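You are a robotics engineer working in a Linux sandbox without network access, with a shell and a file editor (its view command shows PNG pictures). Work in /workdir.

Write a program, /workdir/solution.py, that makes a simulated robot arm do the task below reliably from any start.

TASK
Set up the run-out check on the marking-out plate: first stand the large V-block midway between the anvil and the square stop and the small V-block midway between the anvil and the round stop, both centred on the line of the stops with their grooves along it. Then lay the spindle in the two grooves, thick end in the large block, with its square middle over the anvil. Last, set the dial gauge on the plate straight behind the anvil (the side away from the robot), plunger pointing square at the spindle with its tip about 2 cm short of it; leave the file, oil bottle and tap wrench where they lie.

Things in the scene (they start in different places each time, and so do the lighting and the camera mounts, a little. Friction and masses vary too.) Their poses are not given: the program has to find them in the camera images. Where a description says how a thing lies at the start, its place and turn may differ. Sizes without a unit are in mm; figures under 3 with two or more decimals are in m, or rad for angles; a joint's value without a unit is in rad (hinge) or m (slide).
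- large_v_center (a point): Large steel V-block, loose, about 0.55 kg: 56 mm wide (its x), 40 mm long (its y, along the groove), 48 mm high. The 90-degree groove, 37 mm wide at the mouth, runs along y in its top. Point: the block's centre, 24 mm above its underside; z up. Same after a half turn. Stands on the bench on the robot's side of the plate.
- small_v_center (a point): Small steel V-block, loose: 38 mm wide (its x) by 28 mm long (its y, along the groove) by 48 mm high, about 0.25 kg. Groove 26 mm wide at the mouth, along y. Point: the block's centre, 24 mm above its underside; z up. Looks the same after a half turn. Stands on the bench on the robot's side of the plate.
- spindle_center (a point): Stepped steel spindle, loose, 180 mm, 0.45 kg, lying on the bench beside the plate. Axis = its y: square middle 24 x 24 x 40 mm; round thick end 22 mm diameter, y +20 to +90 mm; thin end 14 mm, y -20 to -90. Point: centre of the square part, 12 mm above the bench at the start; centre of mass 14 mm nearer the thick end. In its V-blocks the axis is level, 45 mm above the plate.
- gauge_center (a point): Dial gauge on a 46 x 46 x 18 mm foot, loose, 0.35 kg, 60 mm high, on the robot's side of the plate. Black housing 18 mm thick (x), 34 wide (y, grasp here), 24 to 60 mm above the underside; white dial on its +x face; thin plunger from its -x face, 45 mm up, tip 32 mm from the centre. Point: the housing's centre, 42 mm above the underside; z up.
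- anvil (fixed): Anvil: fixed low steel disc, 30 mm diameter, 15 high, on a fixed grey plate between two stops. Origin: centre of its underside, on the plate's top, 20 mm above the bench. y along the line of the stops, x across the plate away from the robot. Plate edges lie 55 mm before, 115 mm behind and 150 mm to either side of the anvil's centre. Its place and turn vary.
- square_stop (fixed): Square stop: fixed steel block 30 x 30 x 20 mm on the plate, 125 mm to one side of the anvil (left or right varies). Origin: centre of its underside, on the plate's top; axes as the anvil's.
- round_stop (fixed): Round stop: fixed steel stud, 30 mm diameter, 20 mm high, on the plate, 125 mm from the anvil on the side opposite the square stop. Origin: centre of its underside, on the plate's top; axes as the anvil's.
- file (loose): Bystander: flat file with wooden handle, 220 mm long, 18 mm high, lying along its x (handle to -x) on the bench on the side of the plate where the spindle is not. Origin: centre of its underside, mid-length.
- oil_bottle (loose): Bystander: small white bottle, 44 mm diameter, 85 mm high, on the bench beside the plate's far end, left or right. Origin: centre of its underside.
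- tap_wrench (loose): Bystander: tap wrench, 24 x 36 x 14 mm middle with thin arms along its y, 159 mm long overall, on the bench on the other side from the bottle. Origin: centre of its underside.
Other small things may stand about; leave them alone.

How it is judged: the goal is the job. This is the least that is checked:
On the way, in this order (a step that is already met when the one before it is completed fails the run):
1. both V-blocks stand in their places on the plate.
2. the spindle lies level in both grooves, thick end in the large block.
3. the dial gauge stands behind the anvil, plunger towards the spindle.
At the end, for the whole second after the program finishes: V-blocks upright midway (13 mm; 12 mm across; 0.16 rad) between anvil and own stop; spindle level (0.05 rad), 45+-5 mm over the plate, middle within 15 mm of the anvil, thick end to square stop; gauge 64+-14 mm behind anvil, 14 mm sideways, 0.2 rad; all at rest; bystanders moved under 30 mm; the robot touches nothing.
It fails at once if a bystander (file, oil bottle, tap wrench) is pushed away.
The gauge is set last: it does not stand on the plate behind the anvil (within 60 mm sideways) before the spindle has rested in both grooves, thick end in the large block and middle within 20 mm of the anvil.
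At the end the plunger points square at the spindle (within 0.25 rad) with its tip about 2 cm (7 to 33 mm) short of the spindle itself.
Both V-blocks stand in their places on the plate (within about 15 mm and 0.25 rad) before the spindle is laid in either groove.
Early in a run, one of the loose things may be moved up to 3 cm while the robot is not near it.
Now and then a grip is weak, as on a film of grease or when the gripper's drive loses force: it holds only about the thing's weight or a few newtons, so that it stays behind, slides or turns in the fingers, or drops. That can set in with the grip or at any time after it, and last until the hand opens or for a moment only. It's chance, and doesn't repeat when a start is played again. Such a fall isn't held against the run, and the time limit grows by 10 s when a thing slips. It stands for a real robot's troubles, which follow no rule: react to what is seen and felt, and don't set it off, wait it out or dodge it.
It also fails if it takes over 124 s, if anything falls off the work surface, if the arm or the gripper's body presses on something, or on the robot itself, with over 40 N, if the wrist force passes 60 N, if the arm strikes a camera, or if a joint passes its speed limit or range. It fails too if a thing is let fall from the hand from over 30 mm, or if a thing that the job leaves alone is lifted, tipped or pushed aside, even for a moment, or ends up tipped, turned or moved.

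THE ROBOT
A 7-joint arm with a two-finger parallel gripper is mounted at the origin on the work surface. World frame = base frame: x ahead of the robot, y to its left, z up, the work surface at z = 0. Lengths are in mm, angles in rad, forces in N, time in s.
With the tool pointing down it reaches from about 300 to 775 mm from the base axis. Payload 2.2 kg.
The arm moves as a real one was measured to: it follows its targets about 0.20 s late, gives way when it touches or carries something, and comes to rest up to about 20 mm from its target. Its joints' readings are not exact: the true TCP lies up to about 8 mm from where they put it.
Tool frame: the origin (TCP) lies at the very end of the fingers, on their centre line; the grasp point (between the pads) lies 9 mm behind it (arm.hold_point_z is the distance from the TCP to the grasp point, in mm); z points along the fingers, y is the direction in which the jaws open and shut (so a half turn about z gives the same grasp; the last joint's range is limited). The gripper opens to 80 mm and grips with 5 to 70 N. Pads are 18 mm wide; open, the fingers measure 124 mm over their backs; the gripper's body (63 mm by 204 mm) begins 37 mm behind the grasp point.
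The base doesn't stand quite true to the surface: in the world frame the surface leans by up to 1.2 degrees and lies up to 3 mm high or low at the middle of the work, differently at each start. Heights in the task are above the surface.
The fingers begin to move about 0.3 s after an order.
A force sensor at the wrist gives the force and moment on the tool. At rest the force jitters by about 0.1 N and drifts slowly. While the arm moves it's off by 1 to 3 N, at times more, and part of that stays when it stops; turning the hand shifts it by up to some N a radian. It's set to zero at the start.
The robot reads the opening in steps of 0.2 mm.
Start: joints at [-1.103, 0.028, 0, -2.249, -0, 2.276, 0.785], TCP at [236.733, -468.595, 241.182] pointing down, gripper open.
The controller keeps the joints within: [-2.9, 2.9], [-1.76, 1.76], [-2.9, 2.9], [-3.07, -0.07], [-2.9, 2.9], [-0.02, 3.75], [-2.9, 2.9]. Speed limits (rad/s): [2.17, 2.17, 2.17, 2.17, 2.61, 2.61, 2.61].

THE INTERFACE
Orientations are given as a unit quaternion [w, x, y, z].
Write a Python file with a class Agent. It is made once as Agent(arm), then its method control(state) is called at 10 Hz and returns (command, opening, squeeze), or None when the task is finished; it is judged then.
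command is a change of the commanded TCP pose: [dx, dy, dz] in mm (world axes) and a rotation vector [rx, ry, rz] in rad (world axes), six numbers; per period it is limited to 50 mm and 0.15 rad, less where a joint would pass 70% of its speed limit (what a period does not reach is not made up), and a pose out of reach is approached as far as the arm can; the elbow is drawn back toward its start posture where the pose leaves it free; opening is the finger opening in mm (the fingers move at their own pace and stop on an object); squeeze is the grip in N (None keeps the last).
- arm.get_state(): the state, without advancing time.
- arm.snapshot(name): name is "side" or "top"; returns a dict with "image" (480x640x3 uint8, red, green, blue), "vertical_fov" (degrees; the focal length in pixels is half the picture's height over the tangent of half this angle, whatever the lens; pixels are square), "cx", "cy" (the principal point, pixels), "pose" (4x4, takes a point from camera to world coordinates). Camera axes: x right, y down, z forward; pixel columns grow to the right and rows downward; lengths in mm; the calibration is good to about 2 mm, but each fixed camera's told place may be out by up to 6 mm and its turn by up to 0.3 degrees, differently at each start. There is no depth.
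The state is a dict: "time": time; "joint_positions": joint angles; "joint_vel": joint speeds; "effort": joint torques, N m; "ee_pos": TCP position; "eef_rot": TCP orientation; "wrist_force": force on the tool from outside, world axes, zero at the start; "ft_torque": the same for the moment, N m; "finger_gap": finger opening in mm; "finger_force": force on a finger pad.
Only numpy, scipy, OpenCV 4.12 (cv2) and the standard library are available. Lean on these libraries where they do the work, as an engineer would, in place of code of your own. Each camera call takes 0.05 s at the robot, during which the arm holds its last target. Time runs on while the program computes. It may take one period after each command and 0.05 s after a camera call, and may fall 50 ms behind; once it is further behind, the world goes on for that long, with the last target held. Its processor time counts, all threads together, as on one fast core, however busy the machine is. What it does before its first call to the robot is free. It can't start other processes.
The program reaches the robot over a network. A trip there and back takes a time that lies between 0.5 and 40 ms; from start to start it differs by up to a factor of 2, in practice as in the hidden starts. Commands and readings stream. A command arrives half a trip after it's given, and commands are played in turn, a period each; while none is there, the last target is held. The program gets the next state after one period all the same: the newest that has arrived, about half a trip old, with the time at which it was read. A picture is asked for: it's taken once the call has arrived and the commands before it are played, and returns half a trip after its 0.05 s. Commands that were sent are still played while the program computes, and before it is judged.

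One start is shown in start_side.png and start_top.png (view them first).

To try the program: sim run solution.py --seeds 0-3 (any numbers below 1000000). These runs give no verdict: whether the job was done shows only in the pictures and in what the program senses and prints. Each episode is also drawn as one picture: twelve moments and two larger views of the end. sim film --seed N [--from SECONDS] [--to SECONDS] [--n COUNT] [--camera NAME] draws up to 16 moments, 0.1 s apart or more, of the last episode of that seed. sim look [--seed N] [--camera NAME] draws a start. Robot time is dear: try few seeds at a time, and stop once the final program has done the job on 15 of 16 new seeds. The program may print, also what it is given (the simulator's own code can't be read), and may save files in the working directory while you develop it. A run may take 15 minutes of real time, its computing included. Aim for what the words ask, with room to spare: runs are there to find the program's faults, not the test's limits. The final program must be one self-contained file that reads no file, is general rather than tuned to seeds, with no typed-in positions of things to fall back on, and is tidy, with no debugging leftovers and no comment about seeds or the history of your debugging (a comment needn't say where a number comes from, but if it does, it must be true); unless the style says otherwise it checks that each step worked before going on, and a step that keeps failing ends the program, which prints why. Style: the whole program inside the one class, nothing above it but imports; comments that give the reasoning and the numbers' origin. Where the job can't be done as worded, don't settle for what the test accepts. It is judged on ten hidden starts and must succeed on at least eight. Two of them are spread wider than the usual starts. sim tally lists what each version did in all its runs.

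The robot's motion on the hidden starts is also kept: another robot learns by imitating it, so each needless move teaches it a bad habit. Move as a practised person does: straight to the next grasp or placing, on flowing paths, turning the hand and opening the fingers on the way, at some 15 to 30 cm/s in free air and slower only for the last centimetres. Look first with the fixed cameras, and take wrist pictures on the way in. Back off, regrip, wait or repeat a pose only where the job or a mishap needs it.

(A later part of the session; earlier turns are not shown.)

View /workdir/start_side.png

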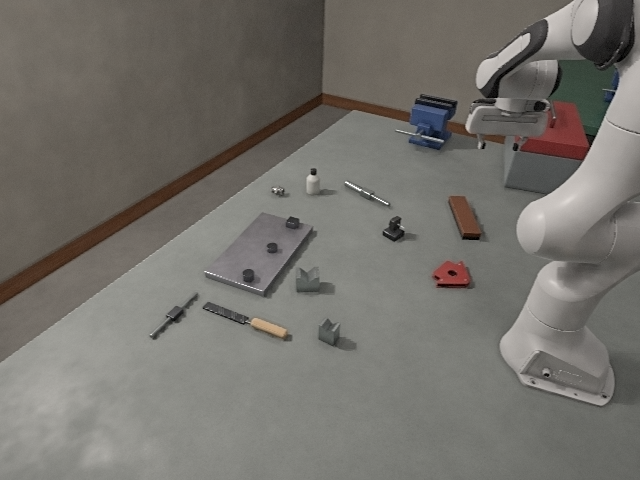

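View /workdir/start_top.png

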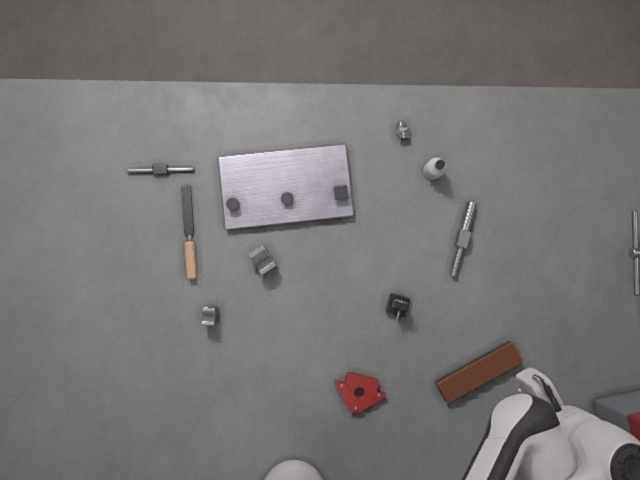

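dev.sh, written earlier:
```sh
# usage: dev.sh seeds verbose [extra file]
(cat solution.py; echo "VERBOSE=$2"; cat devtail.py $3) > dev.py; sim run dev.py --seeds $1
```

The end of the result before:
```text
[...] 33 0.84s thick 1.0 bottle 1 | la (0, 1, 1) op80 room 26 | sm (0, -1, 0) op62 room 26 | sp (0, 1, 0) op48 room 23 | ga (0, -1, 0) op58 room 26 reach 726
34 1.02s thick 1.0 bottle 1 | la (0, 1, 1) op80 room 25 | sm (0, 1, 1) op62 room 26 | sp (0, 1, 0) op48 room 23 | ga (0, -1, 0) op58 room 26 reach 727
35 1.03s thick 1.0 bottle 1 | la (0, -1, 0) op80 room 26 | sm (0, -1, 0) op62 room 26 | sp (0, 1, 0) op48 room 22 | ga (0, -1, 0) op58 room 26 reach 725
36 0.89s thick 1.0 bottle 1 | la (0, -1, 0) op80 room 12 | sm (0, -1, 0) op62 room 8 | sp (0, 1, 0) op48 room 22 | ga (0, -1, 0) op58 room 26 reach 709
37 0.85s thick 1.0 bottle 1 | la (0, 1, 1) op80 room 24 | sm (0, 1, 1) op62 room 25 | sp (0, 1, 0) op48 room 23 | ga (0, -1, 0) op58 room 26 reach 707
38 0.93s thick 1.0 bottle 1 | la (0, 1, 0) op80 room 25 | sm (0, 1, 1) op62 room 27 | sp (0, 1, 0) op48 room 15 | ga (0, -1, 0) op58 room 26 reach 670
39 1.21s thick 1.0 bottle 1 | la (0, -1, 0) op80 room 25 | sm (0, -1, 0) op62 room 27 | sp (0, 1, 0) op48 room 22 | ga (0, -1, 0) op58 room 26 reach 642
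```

```bash
cd /workdir; bash dev.sh 0-0 1; ls log pics
```

```text
seed 0: ran (37.33 s, 2.54 s of it while the program computed)
  peaks (forces smoothed over 0.04 s; joint_speed as a share of its limit): {'wrist_N': 16.41, 'joint_speed': 0.59}
  printed:
    large: the hand met something on the way in; looking again.
    large: the fingers closed to 40 mm; looking again.
    Stopped: large is not in place after 4 attempts.
    LOG 2 slow steps [(0.0, 1.38), (15.1, 2.87)]
    0.1 survey {'plate': ([670.0, -108.0], -0.2), 'spindle': ([570.0, -412.0], -1.38), 'large': ([515.0, 30.0], 2.73), 'gauge': ([384.0, -230.0], 0.17), 'bottle': ([742.0, 288.0], 0.15), 'small': ([381.0, 203.0], 0.46)} [-8.3 13.8]
    0.1  grip large (0, -1, 1) 80.0 room 25 [1.16, 0.0, 0.0] [1.37, 0.0, 0.0]
    0.1 travel up 0 0.1s over -0.0-3.3 down -209 2.0-3.6
    3.1 look at [ 426. -109.  241.] v [128. 288.  10.] fix [5.1 4.5] [] {'disc': ('t', 0.86), 'spindle': ('ts', 0.48), 'large': ('ts', 0.6), 'gauge': ('s', 0.49), 'bottle': ('ts', 0.66), 'small': ('ts', 0.5)}
    3.1  grip large (0, -1, 1) 80.0 room 25 [1.16, 0.0, 0.0] [1.37, 0.0, 0.0]
    5.3 look at [522.  28.  26.] v [ 0.  0. -1.] fix [6.6 4. ] [] {'disc': ('t', 0.93), 'pads': (0.19, array([ 2. ,  0. , -2.1])), 'spindle': ('t', 0.58), 'gauge': ('ts', 0.5), 'bottle': ('ts', 0.66), 'small': ('s', 0.49)}
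    5.3 ! moved small [ 7.9 14.   0. ] ('s', 0.49)
    5.8 held large gap 55.7 off [ 7.1 -0.8 -3.4]
    5.8 travel up 47 0.5s over 0.0-1.4 down -30 0.9-1.4
    7.3 down [-9.  11.   2.5] gap 55.7
    7.5 look at [ 657. -158.   44.] v [ 4. 13. -0.] fix [6.4 3.1] [] {'disc': ('t', 0.93), 'pads': (0.21, array([2. , 2. , 2.1])), 'spindle': ('ts', 0.48), 'gauge': ('ts', 0.41), 'bottle': ('ts', 0.65), 'small': ('ts', 0.54)}
    7.7  grip large (0, 1, 0) 80.0 room 25 [1.37, 0.0, 0.0] [1.37, 0.0, 0.0]
    7.7 travel up 41 0.5s over 0.4-0.5 down -40 0.5-1.0
    7.8 look at [ 658. -153.   44.] v [ 3. 15. -0.] fix [6.9 3.1] [] {'disc': ('t', 0.94), 'pads': (0.29, array([-2. , -2. , -4.9])), 'spindle': ('ts', 0.48), 'gauge': ('ts', 0.41), 'bottle': ('ts', 0.66), 'small': ('ts', 0.54)}
    7.8  grip large (0, 1, 0) 80.0 room 25 [1.37, 0.0, 0.0] [1.37, 0.0, 0.0]
    8.7 ! letgo large the hand met something on the way in
    8.7 travel up 80 0.7s over 0.1-1.0 down 0 0.9-1.0
    10.1 look at [ 521. -210.  146.] v [-2.  2. -2.] fix [6.4 3.5] [-3.5] {'disc': ('t', 0.94), 'pads': (0.38, array([-2. ,  0. , -3.5])), 'spindle': ('ts', 0.43), 'gauge': ('s', 0.48), 'bottle': ('ts', 0.66), 'small': ('ts', 0.52)}
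    10.1 ! lost large None
    10.1 ! found large 0.45 [ 654.2 -153.6   43.5] up [0.0, 0.0, 1.0]
    10.3  grip large (0, -1, 1) 80.0 room 25 [1.36, 0.0, 0.0] [1.37, 0.0, 0.0]
    10.3 travel up 0 0.1s over 0.0-0.9 down -104 0.3-1.3
    10.4 look at [ 521. -211.  146.] v [ 3. -1.  3.] fix [5.9 2.4] [] {'disc': ('t', 0.93), 'pads': (0.35, array([-1. , -2. , -1.4])), 'spindle': ('ts', 0.44), 'large': ('ts', 0.48), 'gauge': ('s', 0.48), 'bottle': ('ts', 0.66), 'small': ('ts', 0.52)}
    10.4  grip large (0, -1, 1) 80.0 room 25 [1.36, 0.0, 0.0] [1.37, 0.0, 0.0]
    12.4 look at [ 663. -157.   52.] v [-39.  12. -84.] fix [7.2 2.6] [-4.9] {'disc': ('t', 0.94), 'pads': (0.37, array([-2. , -2. , -1.4])), 'spindle': ('ts', 0.49), 'gauge': ('ts', 0.5), 'bottle': ('ts', 0.65), 'small': ('ts', 0.52)}
    13.1 ! letgo large the fingers closed to 40 mm
    13.7 travel up 104 0.8s over 0.2-1.1 down 0 1.0-1.1
    15.2 look at [ 530. -208.  149.] v [-3.  4.  6.] fix [6.7 2.5] [] {'disc': ('t', 0.94), 'pads': (0.35, array([-1. , -2. ,  2.1])), 'spindle': ('ts', 0.42), 'gauge': ('s', 0.5), 'bottle': ('ts', 0.65), 'small': ('ts', 0.51)}
    15.2 ! lost large None
    15.2 ! found large 0.41 [ 653.2 -152.2   47.5] up [-1.0, 0.0, 0.0]
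    16.9 ! tight grip large (1, 1, 0) 52 room 3 [2.87, -0.79, 0.0] [2.94, 0.79, 0.0]
    16.9 travel up 0 0.1s over 0.0-2.2 down -105 1.5-2.5
    17.1 look at [ 530. -208.  149.] v [ 4. -2.  2.] fix [6.4 2.8] [] {'disc': ('t', 0.94), 'pads': (0.35, array([-2. , -1. ,  0.7])), 'spindle': ('ts', 0.41), 'large': ('ts', 0.43), 'gauge': ('s', 0.49), 'bottle': ('ts', 0.66), 'small': ('ts', 0.5)}
    17.1 ! tight grip large (1, 1, 0) 52 room 3 [2.9, -0.79, 0.0] [2.94, 0.79, 0.0]
    20.3 look at [ 625. -150.   57.] v [-4.  5. -6.] fix None [] {'disc': ('t', 0.5), 'pads': (0.17, array([-2. ,  2. ,  4.2])), 'spindle': ('ts', 0.47), 'gauge': ('ts', 0.52), 'bottle': ('ts', 0.66), 'small': ('ts', 0.54)}
    20.7 held large gap 39.0 off [-24.2   2.2  12.7]
    20.7 travel up 40 0.5s over 0.1-2.3 down -65 1.7-2.5
    35.7 down [195.5 -76.4  -1.9] gap 39.0
    35.9 look at [ 837. -232.   14.] v [18. 61.  5.] fix [ 6.6 -1. ] [] {'disc': ('t', 0.8), 'pads': (0.17, array([2. , 2. , 5.6])), 'spindle': ('ts', 0.43), 'gauge': ('s', 0.19), 'bottle': ('ts', 0.66), 'small': ('ts', 0.51)}
    END large [212.2 -50.4] 0.00 | small [-338.   199.5] 0.61 | spindle [ -39.  -318.6] -1.18 | gauge [-320.5 -177.8] 0.37
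seed 0 drawn, picture: /workdir/pics/film_43_0.png
1 run
log:
p0.pkl
p1.pkl
r002.pkl

pics:
film_21_0.png
film_22_6.png
film_43_0.png
h0.png
h1.png
look_1.png
look_2.png
m_side0.png
m_side1.png
m_top0.png
m_top1.png
t0.png
t1.png
t2.png
z.png
```

```bash
cd /workdir; python3 lg.py 2 0 9
```

```text
0.00 [ 235.5 -466.2  237.9] -1.10 ref [0.0 0.0 0.0] trim [-0.0 -0.0 -0.0] F [0.0 0.0 0.0] M [ 0  0 -1] op 80 gap 80.4 ff 0.0 cpu 1.38
1.00 [ 235.5 -466.2  237.9] -1.10 ref [0.1 0.2 0.0] trim [-0.0 -0.0 -0.0] F [ 0.0 -0.0 -0.1] M [2 0 1] op 80 gap 80.4 ff 0.0 cpu 0.00
1.10 [ 235.5 -466.2  237.9] -1.10 ref [0.7 1.3 0.0] trim [-0.1 -0.1 -0.0] F [-0.0  0.1 -0.0] M [ 1  1 -1] op 80 gap 80.4 ff 0.0 cpu 0.00
1.20 [ 235.5 -466.2  237.9] -1.10 ref [2.1 3.7 0.0] trim [-0.2 -0.3 -0.0] F [ 0.2  0.1 -0.1] M [0 0 2] op 80 gap 80.4 ff 0.0 cpu 0.00
1.30 [ 235.9 -465.6  237.5] -1.10 ref [4.2 7.5 0.4] trim [-0.4 -0.6 -0.2] F [-0.4 -0.3  0.1] M [-3  3  0] op 80 gap 80.2 ff 0.0 cpu 0.00
1.40 [ 237.7 -463.6  236.5] -1.09 ref [ 6.1 12.1  1.4] trim [-0.3 -1.0 -0.6] F [-0.3  0.4 -0.2] M [-3  3  1] op 80 gap 79.9 ff 0.0 cpu 0.00
1.50 [ 241.3 -459.9  234.8] -1.07 ref [ 7.6 17.3  3.1] trim [ 0.1 -1.5 -1.5] F [-0.3  0.1 -0.1] M [-4  4 -2] op 80 gap 79.9 ff 0.0 cpu 0.00
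1.60 [ 246.4 -453.7  233.2] -1.04 ref [ 9.0 22.6  4.7] trim [ 0.8 -2.0 -2.7] F [-0.3  0.2 -0.2] M [-7  3 -3] op 80 gap 79.9 ff 0.0 cpu 0.00
1.70 [ 252.6 -444.8  232.7] -1.00 ref [10.7 27.8  5.3] trim [ 1.7 -2.5 -3.8] F [-0.3 -0.5 -0.3] M [-5  3 -2] op 80 gap 79.9 ff 0.0 cpu 0.00
1.80 [ 259.7 -433.0  233.3] -0.94 ref [12.8 32.5  4.6] trim [ 2.6 -3.0 -4.6] F [-0.7 -0.2 -0.4] M [-6  1 -2] op 80 gap 79.9 ff 0.0 cpu 0.00
1.90 [ 267.9 -418.4  234.8] -0.87 ref [15.3 36.9  3.1] trim [ 3.4 -3.5 -5.0] F [-0.0 -0.5 -0.1] M [-6  0  0] op 80 gap 79.9 ff 0.0 cpu 0.00
2.00 [ 277.2 -401.3  236.5] -0.79 ref [18.0 41.0  1.5] trim [ 4.1 -3.9 -5.1] F [-0.4 -0.6  0.2] M [-5  0  0] op 80 gap 79.9 ff 0.0 cpu 0.00
2.10 [ 287.6 -381.5  237.7] -0.71 ref [20.5 44.4  0.2] trim [ 4.8 -4.3 -5.0] F [-0.7 -0.4  0.6] M [-5  1  0] op 80 gap 79.9 ff 0.0 cpu 0.00
2.20 [ 299.5 -359.1  238.5] -0.61 ref [22.6 46.7 -0.6] trim [ 5.3 -4.6 -4.8] F [-1.5 -0.6  0.0] M [-3  1  0] op 80 gap 79.9 ff 0.0 cpu 0.00
2.30 [ 312.4 -334.4  238.8] -0.50 ref [24.4 48.2 -0.9] trim [ 5.6 -4.8 -4.6] F [-0.7  0.6  0.6] M [1 4 0] op 80 gap 79.9 ff 0.0 cpu 0.00
2.40 [ 325.9 -308.1  239.0] -0.39 ref [26.1 49.0 -1.1] trim [ 5.7 -4.9 -4.4] F [-0.6 -0.3 -0.7] M [0 3 0] op 80 gap 79.9 ff 0.0 cpu 0.00
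2.50 [ 340.0 -280.6  239.1] -0.27 ref [27.6 49.2 -1.2] trim [ 5.6 -4.8 -4.1] F [-1.2 -0.3 -0.3] M [-1  3  0] op 80 gap 79.9 ff 0.0 cpu 0.00
2.60 [ 354.3 -252.4  239.3] -0.15 ref [28.9 48.8 -1.4] trim [ 5.2 -4.6 -3.8] F [-1.2 -0.9 -0.2] M [0 3 0] op 80 gap 79.9 ff 0.0 cpu 0.00
2.70 [ 368.9 -223.8  239.5] -0.02 ref [29.9 47.9 -1.6] trim [ 4.6 -4.3 -3.4] F [-0.9  0.6 -0.9] M [1 5 1] op 80 gap 79.9 ff 0.0 cpu 0.00
2.80 [ 383.5 -195.5  239.7] 0.10 ref [30.6 46.6 -1.8] trim [ 3.8 -3.8 -3.0] F [-0.1 -0.2 -1.1] M [1 6 1] op 80 gap 79.9 ff 0.0 cpu 0.00
2.90 [ 397.2 -167.7  239.7] 0.23 ref [31.5 44.9 -1.8] trim [ 2.6 -3.1 -2.6] F [-0.1 -1.0  0.4] M [1 1 3] op 80 gap 79.9 ff 0.0 cpu 0.00
3.00 [ 425.9 -108.6  240.7] 0.47 ref [30.7 35.4 -6.2] trim [ 0.1 -1.5 -1.7] F [-1.5 -1.7  0.3] M [2 7 2] op 80 gap 79.9 ff 0.0 cpu 0.07
3.21 [433.6 -91.6 241.0] 0.54 ref [ 34.7  39.3 -13.9] trim [-2.3 -0.0 -0.6] F [-1.5 -0.6  0.0] M [ 7 13 -1] op 80 gap 79.9 ff 0.0 cpu 0.00
3.31 [442.7 -77.3 239.6] 0.62 ref [ 36.1  43.6 -24.8] trim [-3.8  1.1  0.6] F [-1.2 -2.9  0.4] M [-17  19  -2] op 80 gap 79.9 ff 0.0 cpu 0.00
3.41 [457.3 -54.4 233.5] 0.74 ref [ 30.7  37.0 -36.0] trim [-4.6  2.4  2.2] F [-1.8 -1.4  1.3] M [-1  8  4] op 80 gap 79.9 ff 0.0 cpu 0.00
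3.51 [471.7 -30.7 221.0] 0.85 ref [ 24.0  27.0 -44.9] trim [-5.4  3.8  3.3] F [0.0 0.3 0.1] M [7 3 3] op 80 gap 79.9 ff 0.0 cpu 0.00
3.61 [483.1 -13.0 202.4] 0.93 ref [ 19.0  20.3 -50.6] trim [-6.4  4.4  3.3] F [-0.8  0.4 -0.7] M [6 5 3] op 80 gap 79.9 ff 0.0 cpu 0.00
3.71 [491.8  -1.1 179.3] 1.00 ref [ 15.1  17.0 -53.0] trim [-7.4  4.3  3.1] F [-0.8 -1.4  0.4] M [-1  4  3] op 80 gap 79.9 ff 0.0 cpu 0.00
3.81 [498.9   8.1 154.0] 1.05 ref [ 11.5  14.0 -52.6] trim [-7.9  4.3  3.0] F [-0.4 -0.9 -0.4] M [-1  4  4] op 80 gap 79.9 ff 0.0 cpu 0.00
3.91 [504.8  15.2 128.2] 1.09 ref [  7.9  10.9 -49.6] trim [-8.0  4.1  3.0] F [-0.1 -0.6 -0.6] M [-2  3  4] op 80 gap 79.9 ff 0.0 cpu 0.00
4.01 [509.3  20.3 103.2] 1.12 ref [  4.6   8.1 -43.9] trim [-8.1  3.6  3.0] F [-0.7 -0.2 -0.4] M [-1  2  1] op 80 gap 79.9 ff 0.0 cpu 0.00
4.11 [512.5  23.6  80.1] 1.15 ref [  2.0   5.7 -35.3] trim [-8.1  2.9  2.9] F [-0.3 -1.1 -0.1] M [-4  3  0] op 80 gap 79.9 ff 0.0 cpu 0.00
4.21 [514.4  25.5  60.1] 1.16 ref [  0.2   3.8 -24.9] trim [-8.0  2.2  3.0] F [-0.2 -1.3 -0.4] M [-3  4  2] op 80 gap 79.9 ff 0.0 cpu 0.00
4.31 [515.7  26.7  44.5] 1.17 ref [ -1.1   2.7 -14.1] trim [-7.7  1.7  3.0] F [-0.8 -1.1 -1.1] M [-5  4  2] op 80 gap 79.9 ff 0.0 cpu 0.00
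4.41 [516.8  27.5  34.0] 1.18 ref [-2.2  1.8 -4.8] trim [-7.2  1.3  3.1] F [-1.1 -0.7 -0.6] M [-4  4  4] op 80 gap 79.9 ff 0.0 cpu 0.00
4.51 [517.7  28.4  28.5] 1.18 ref [-3.2  1.0  0.7] trim [-6.4  1.2  3.0] F [-0.7 -1.3 -0.7] M [-4  4  2] op 80 gap 79.9 ff 0.0 cpu 0.00
4.61 [518.6  29.1  26.8] 1.18 ref [-4.0  0.3  2.4] trim [-5.4  1.2  2.7] F [-1.0 -1.0 -0.2] M [-3  4  4] op 80 gap 79.9 ff 0.0 cpu 0.00
4.71 [519.2  29.6  26.7] 1.17 ref [-4.6 -0.3  2.5] trim [-4.4  1.3  2.3] F [-0.9 -1.2  0.2] M [-3  4  1] op 80 gap 79.9 ff 0.0 cpu 0.00
4.81 [519.6  29.8  26.6] 1.17 ref [-5.0 -0.5  2.6] trim [-3.3  1.4  1.7] F [-1.1 -1.3 -0.1] M [-2  7  2] op 80 gap 79.9 ff 0.0 cpu 0.00
4.91 [519.9  29.7  26.5] 1.17 ref [-5.3 -0.3  2.7] trim [-2.2  1.4  1.1] F [-0.7 -1.2 -0.2] M [-2  6  0] op 80 gap 79.9 ff 0.0 cpu 0.00
5.01 [520.0  29.2  26.4] 1.17 ref [-5.4  0.1  2.8] trim [-1.1  1.3  0.5] F [-0.9 -1.3 -0.2] M [-3  8  1] op 80 gap 79.9 ff 0.0 cpu 0.00
5.11 [520.1  28.8  26.3] 1.17 ref [-5.5  0.6  2.9] trim [-1.1  1.3  0.5] F [-1.2 -1.3  0.0] M [-1  6  1] op 0 gap 79.9 ff 0.0 cpu 0.00
5.21 [521.7  28.0  26.1] 1.17 ref [-7.1  1.4  3.1] trim [-1.1  1.3  0.5] F [-1.0 -1.3 -0.1] M [-4  8  2] op 0 gap 79.9 ff 0.0 cpu 0.06
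5.42 [521.7  28.2  26.1] 1.17 ref [-7.1  1.2  3.1] trim [-1.1  1.3  0.5] F [-1.0 -1.0 -0.2] M [-1  7  3] op 0 gap 79.9 ff 0.0 cpu 0.00
5.52 [521.7  28.3  26.0] 1.16 ref [-7.1  1.1  3.2] trim [-1.1  1.3  0.5] F [-1.1 -1.3  0.1] M [-2  7  3] op 0 gap 73.0 ff 0.0 cpu 0.00
5.62 [521.7  28.3  25.9] 1.16 ref [-7.2  1.0  3.2] trim [-1.1  1.3  0.5] F [-1.1 -1.1  0.2] M [-3  8  2] op 0 gap 63.5 ff 0.0 cpu 0.00
5.72 [521.6  28.6  25.8] 1.16 ref [-7.1  0.8  3.4] trim [-1.1  1.3  0.5] F [-1.6 -1.3  1.3] M [-3 22  6] op 0 gap 55.7 ff 50.0 cpu 0.00
5.82 [521.6  28.6  25.8] 1.16 ref [-7.1  0.8  3.4] trim [ 1.4  1.0 -0.6] F [-1.0 -1.3  1.6] M [-3 23  3] op 0 gap 55.7 ff 50.0 cpu 0.01
5.92 [521.7  28.6  25.8] 1.15 ref [-6.6  0.2  5.9] trim [ 3.1  0.9 -1.5] F [-0.8 -1.6  0.8] M [-7 15  5] op 0 gap 55.7 ff 50.0 cpu 0.00
6.02 [521.7  28.6  25.9] 1.15 ref [-3.9 -3.6 17.3] trim [ 4.1  0.8 -2.4] F [-0.6 -0.8 -2.8] M [-5 -6 -1] op 0 gap 55.7 ff 50.0 cpu 0.00
6.12 [521.7  28.4  26.7] 1.15 ref [  2.5 -12.0  33.1] trim [ 4.9  0.9 -2.9] F [-1.5 -0.7 -5.7] M [ 3 15  2] op 0 gap 55.7 ff 50.0 cpu 0.00
6.22 [523.6  26.2  32.2] 1.16 ref [ 10.9 -24.1  40.2] trim [ 6.4  0.7 -3.5] F [-1.3 -0.7 -5.6] M [15  8  1] op 0 gap 55.7 ff 50.0 cpu 0.00
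6.32 [527.5  18.4  43.8] 1.17 ref [ 21.1 -35.5  32.0] trim [ 7.8 -0.1 -5.1] F [-2.4 -0.3 -4.6] M [16 19  3] op 0 gap 55.7 ff 50.0 cpu 0.00
6.42 [535.3   4.0  57.8] 1.19 ref [ 30.2 -44.3  18.1] trim [ 8.3 -0.9 -7.6] F [-2.4  0.3 -4.5] M [13 17  2] op 0 gap 55.7 ff 50.0 cpu 0.00
6.52 [546.1 -16.1  68.8] 1.21 ref [ 37.9 -49.6   7.0] trim [ 7.7 -1.4 -9.0] F [-1.9 -1.0 -4.8] M [9 4 1] op 0 gap 55.7 ff 50.0 cpu 0.00
6.62 [558.2 -40.1  77.1] 1.23 ref [ 44.5 -51.1  -1.3] trim [ 6.1 -2.3 -7.8] F [-1.6 -0.5 -4.1] M [ 3 14  1] op 0 gap 55.7 ff 50.0 cpu 0.00
6.72 [572.6 -65.7  83.2] 1.26 ref [ 47.6 -49.4  -7.3] trim [ 4.1 -3.5 -5.2] F [-0.8 -1.9 -3.2] M [-1 13  3] op 0 gap 55.7 ff 50.0 cpu 0.00
6.82 [589.0 -90.6  86.1] 1.28 ref [ 46.0 -44.8 -11.5] trim [ 2.3 -4.8 -2.7] F [-0.6 -2.0 -4.0] M [-10   9   1] op 0 gap 55.7 ff 50.0 cpu 0.00
6.92 [ 606.0 -113.0   85.3] 1.31 ref [ 40.3 -37.9 -17.5] trim [ 1.0 -5.9 -1.3] F [-1.5 -1.9 -3.1] M [-12   2   4] op 0 gap 55.7 ff 50.0 cpu 0.00
7.02 [ 621.5 -131.3   80.0] 1.33 ref [ 32.1 -29.6 -22.8] trim [ 0.0 -6.4 -1.6] F [-0.4 -2.3 -3.2] M [-18  -1   2] op 0 gap 55.7 ff 50.0 cpu 0.00
7.12 [ 634.1 -144.4   69.9] 1.35 ref [ 23.0 -21.2 -23.0] trim [-1.4 -5.6 -1.6] F [-0.3 -1.8 -3.4] M [-18  -3   1] op 0 gap 55.7 ff 50.0 cpu 0.00
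7.22 [ 643.0 -152.3   56.7] 1.36 ref [ 14.9 -14.5 -14.4] trim [-3.5 -3.4 -1.6] F [-0.5 -1.7 -4.8] M [-16  -3   1] op 0 gap 55.7 ff 50.0 cpu 0.00
7.32 [ 648.9 -155.7   44.4] 1.37 ref [0.0 0.0 0.0] trim [-3.5 -3.4 -1.6] F [-6.5  3.4 12.2] M [83 92  3] op 80 gap 55.7 ff 50.0 cpu 0.00
7.42 [ 657.1 -158.3   43.9] 1.37 ref [-8.2  2.5  0.5] trim [-3.5 -3.4 -1.6] F [-0.0 -1.6 -3.6] M [-13 -11   3] op 80 gap 55.7 ff 49.9 cpu 0.10
7.62 [ 657.5 -156.5   43.9] 1.37 ref [-8.6  0.8  0.5] trim [-3.5 -3.4 -1.6] F [-1.0 -1.8 -1.1] M [-29   5   1] op 80 gap 55.9 ff 20.5 cpu 0.00
7.72 [ 658.5 -152.7   43.9] 1.37 ref [-9.6 -3.1  3.2] trim [ 0.2 -2.6 -1.8] F [-1.0 -1.1 -0.3] M [-4  6  3] op 80 gap 62.6 ff 0.0 cpu 0.09
7.92 [ 658.6 -152.0   43.8] 1.37 ref [-9.7 -3.8 14.7] trim [ 2.6 -1.7 -2.4] F [-0.7 -1.1  0.1] M [-7  7  2] op 80 gap 79.0 ff 0.0 cpu 0.00
8.03 [ 658.5 -152.2   45.2] 1.37 ref [-9.6 -3.6 28.8] trim [ 3.9 -1.0 -2.4] F [-0.8 -1.2 -1.2] M [-7  8  3] op 80 gap 79.9 ff 0.0 cpu 0.00
8.12 [ 658.7 -153.3   52.5] 1.37 ref [-9.8 -2.5 31.4] trim [ 5.5 -0.8 -2.3] F [-1.3 -1.1 -0.8] M [-7  8  1] op 80 gap 79.9 ff 0.0 cpu 0.00
8.22 [ 659.4 -154.9   65.1] 1.37 ref [-10.9  -2.8  19.9] trim [ 7.7 -1.0 -2.2] F [-0.8 -1.1  0.5] M [-7  6  2] op 80 gap 79.9 ff 0.0 cpu 0.00
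8.32 [ 659.3 -156.6   77.0] 1.37 ref [-10.8  -1.2   4.2] trim [ 9.8 -1.6 -2.7] F [-0.4 -2.3  1.3] M [-7  3  1] op 80 gap 79.9 ff 0.0 cpu 0.00
8.43 [ 656.9 -157.6   82.2] 1.37 ref [ -8.5  -0.2 -10.9] trim [11.3 -1.6 -3.8] F [-0.6 -1.6  1.3] M [-9  4  1] op 80 gap 79.9 ff 0.0 cpu 0.00
8.53 [ 652.1 -157.4   79.4] 1.37 ref [ -3.6  -0.5 -20.5] trim [11.4 -1.2 -3.7] F [-0.5 -1.0  0.1] M [-9 -1  0] op 80 gap 79.9 ff 0.0 cpu 0.00
8.62 [ 645.9 -156.3   72.5] 1.37 ref [  2.6  -1.5 -23.3] trim [ 9.9 -0.6 -3.3] F [-1.0 -2.0 -0.1] M [-7  7  1] op 80 gap 79.9 ff 0.0 cpu 0.00
8.72 [ 646.0 -156.4   69.7] 1.37 ref [0.0 0.0 0.0] trim [ 9.2 -0.4 -2.8] F [-2.4 -0.8 10.0] M [ 0 12  3] op 80 gap 79.9 ff 5.0 cpu 0.04
8.82 [ 646.7 -156.6   69.4] 1.37 ref [-0.7  0.2  2.3] trim [ 9.8 -0.6 -1.3] F [-2.6 -0.7  9.3] M [-1  8  3] op 80 gap 79.9 ff 4.9 cpu 0.00
8.93 [ 646.9 -156.5   70.2] 1.37 ref [-1.4 -0.2 12.3] trim [ 9.8 -0.5 -0.6] F [-0.6 -1.4  0.6] M [-9 -6 -2] op 80 gap 79.9 ff 0.2 cpu 0.00
```

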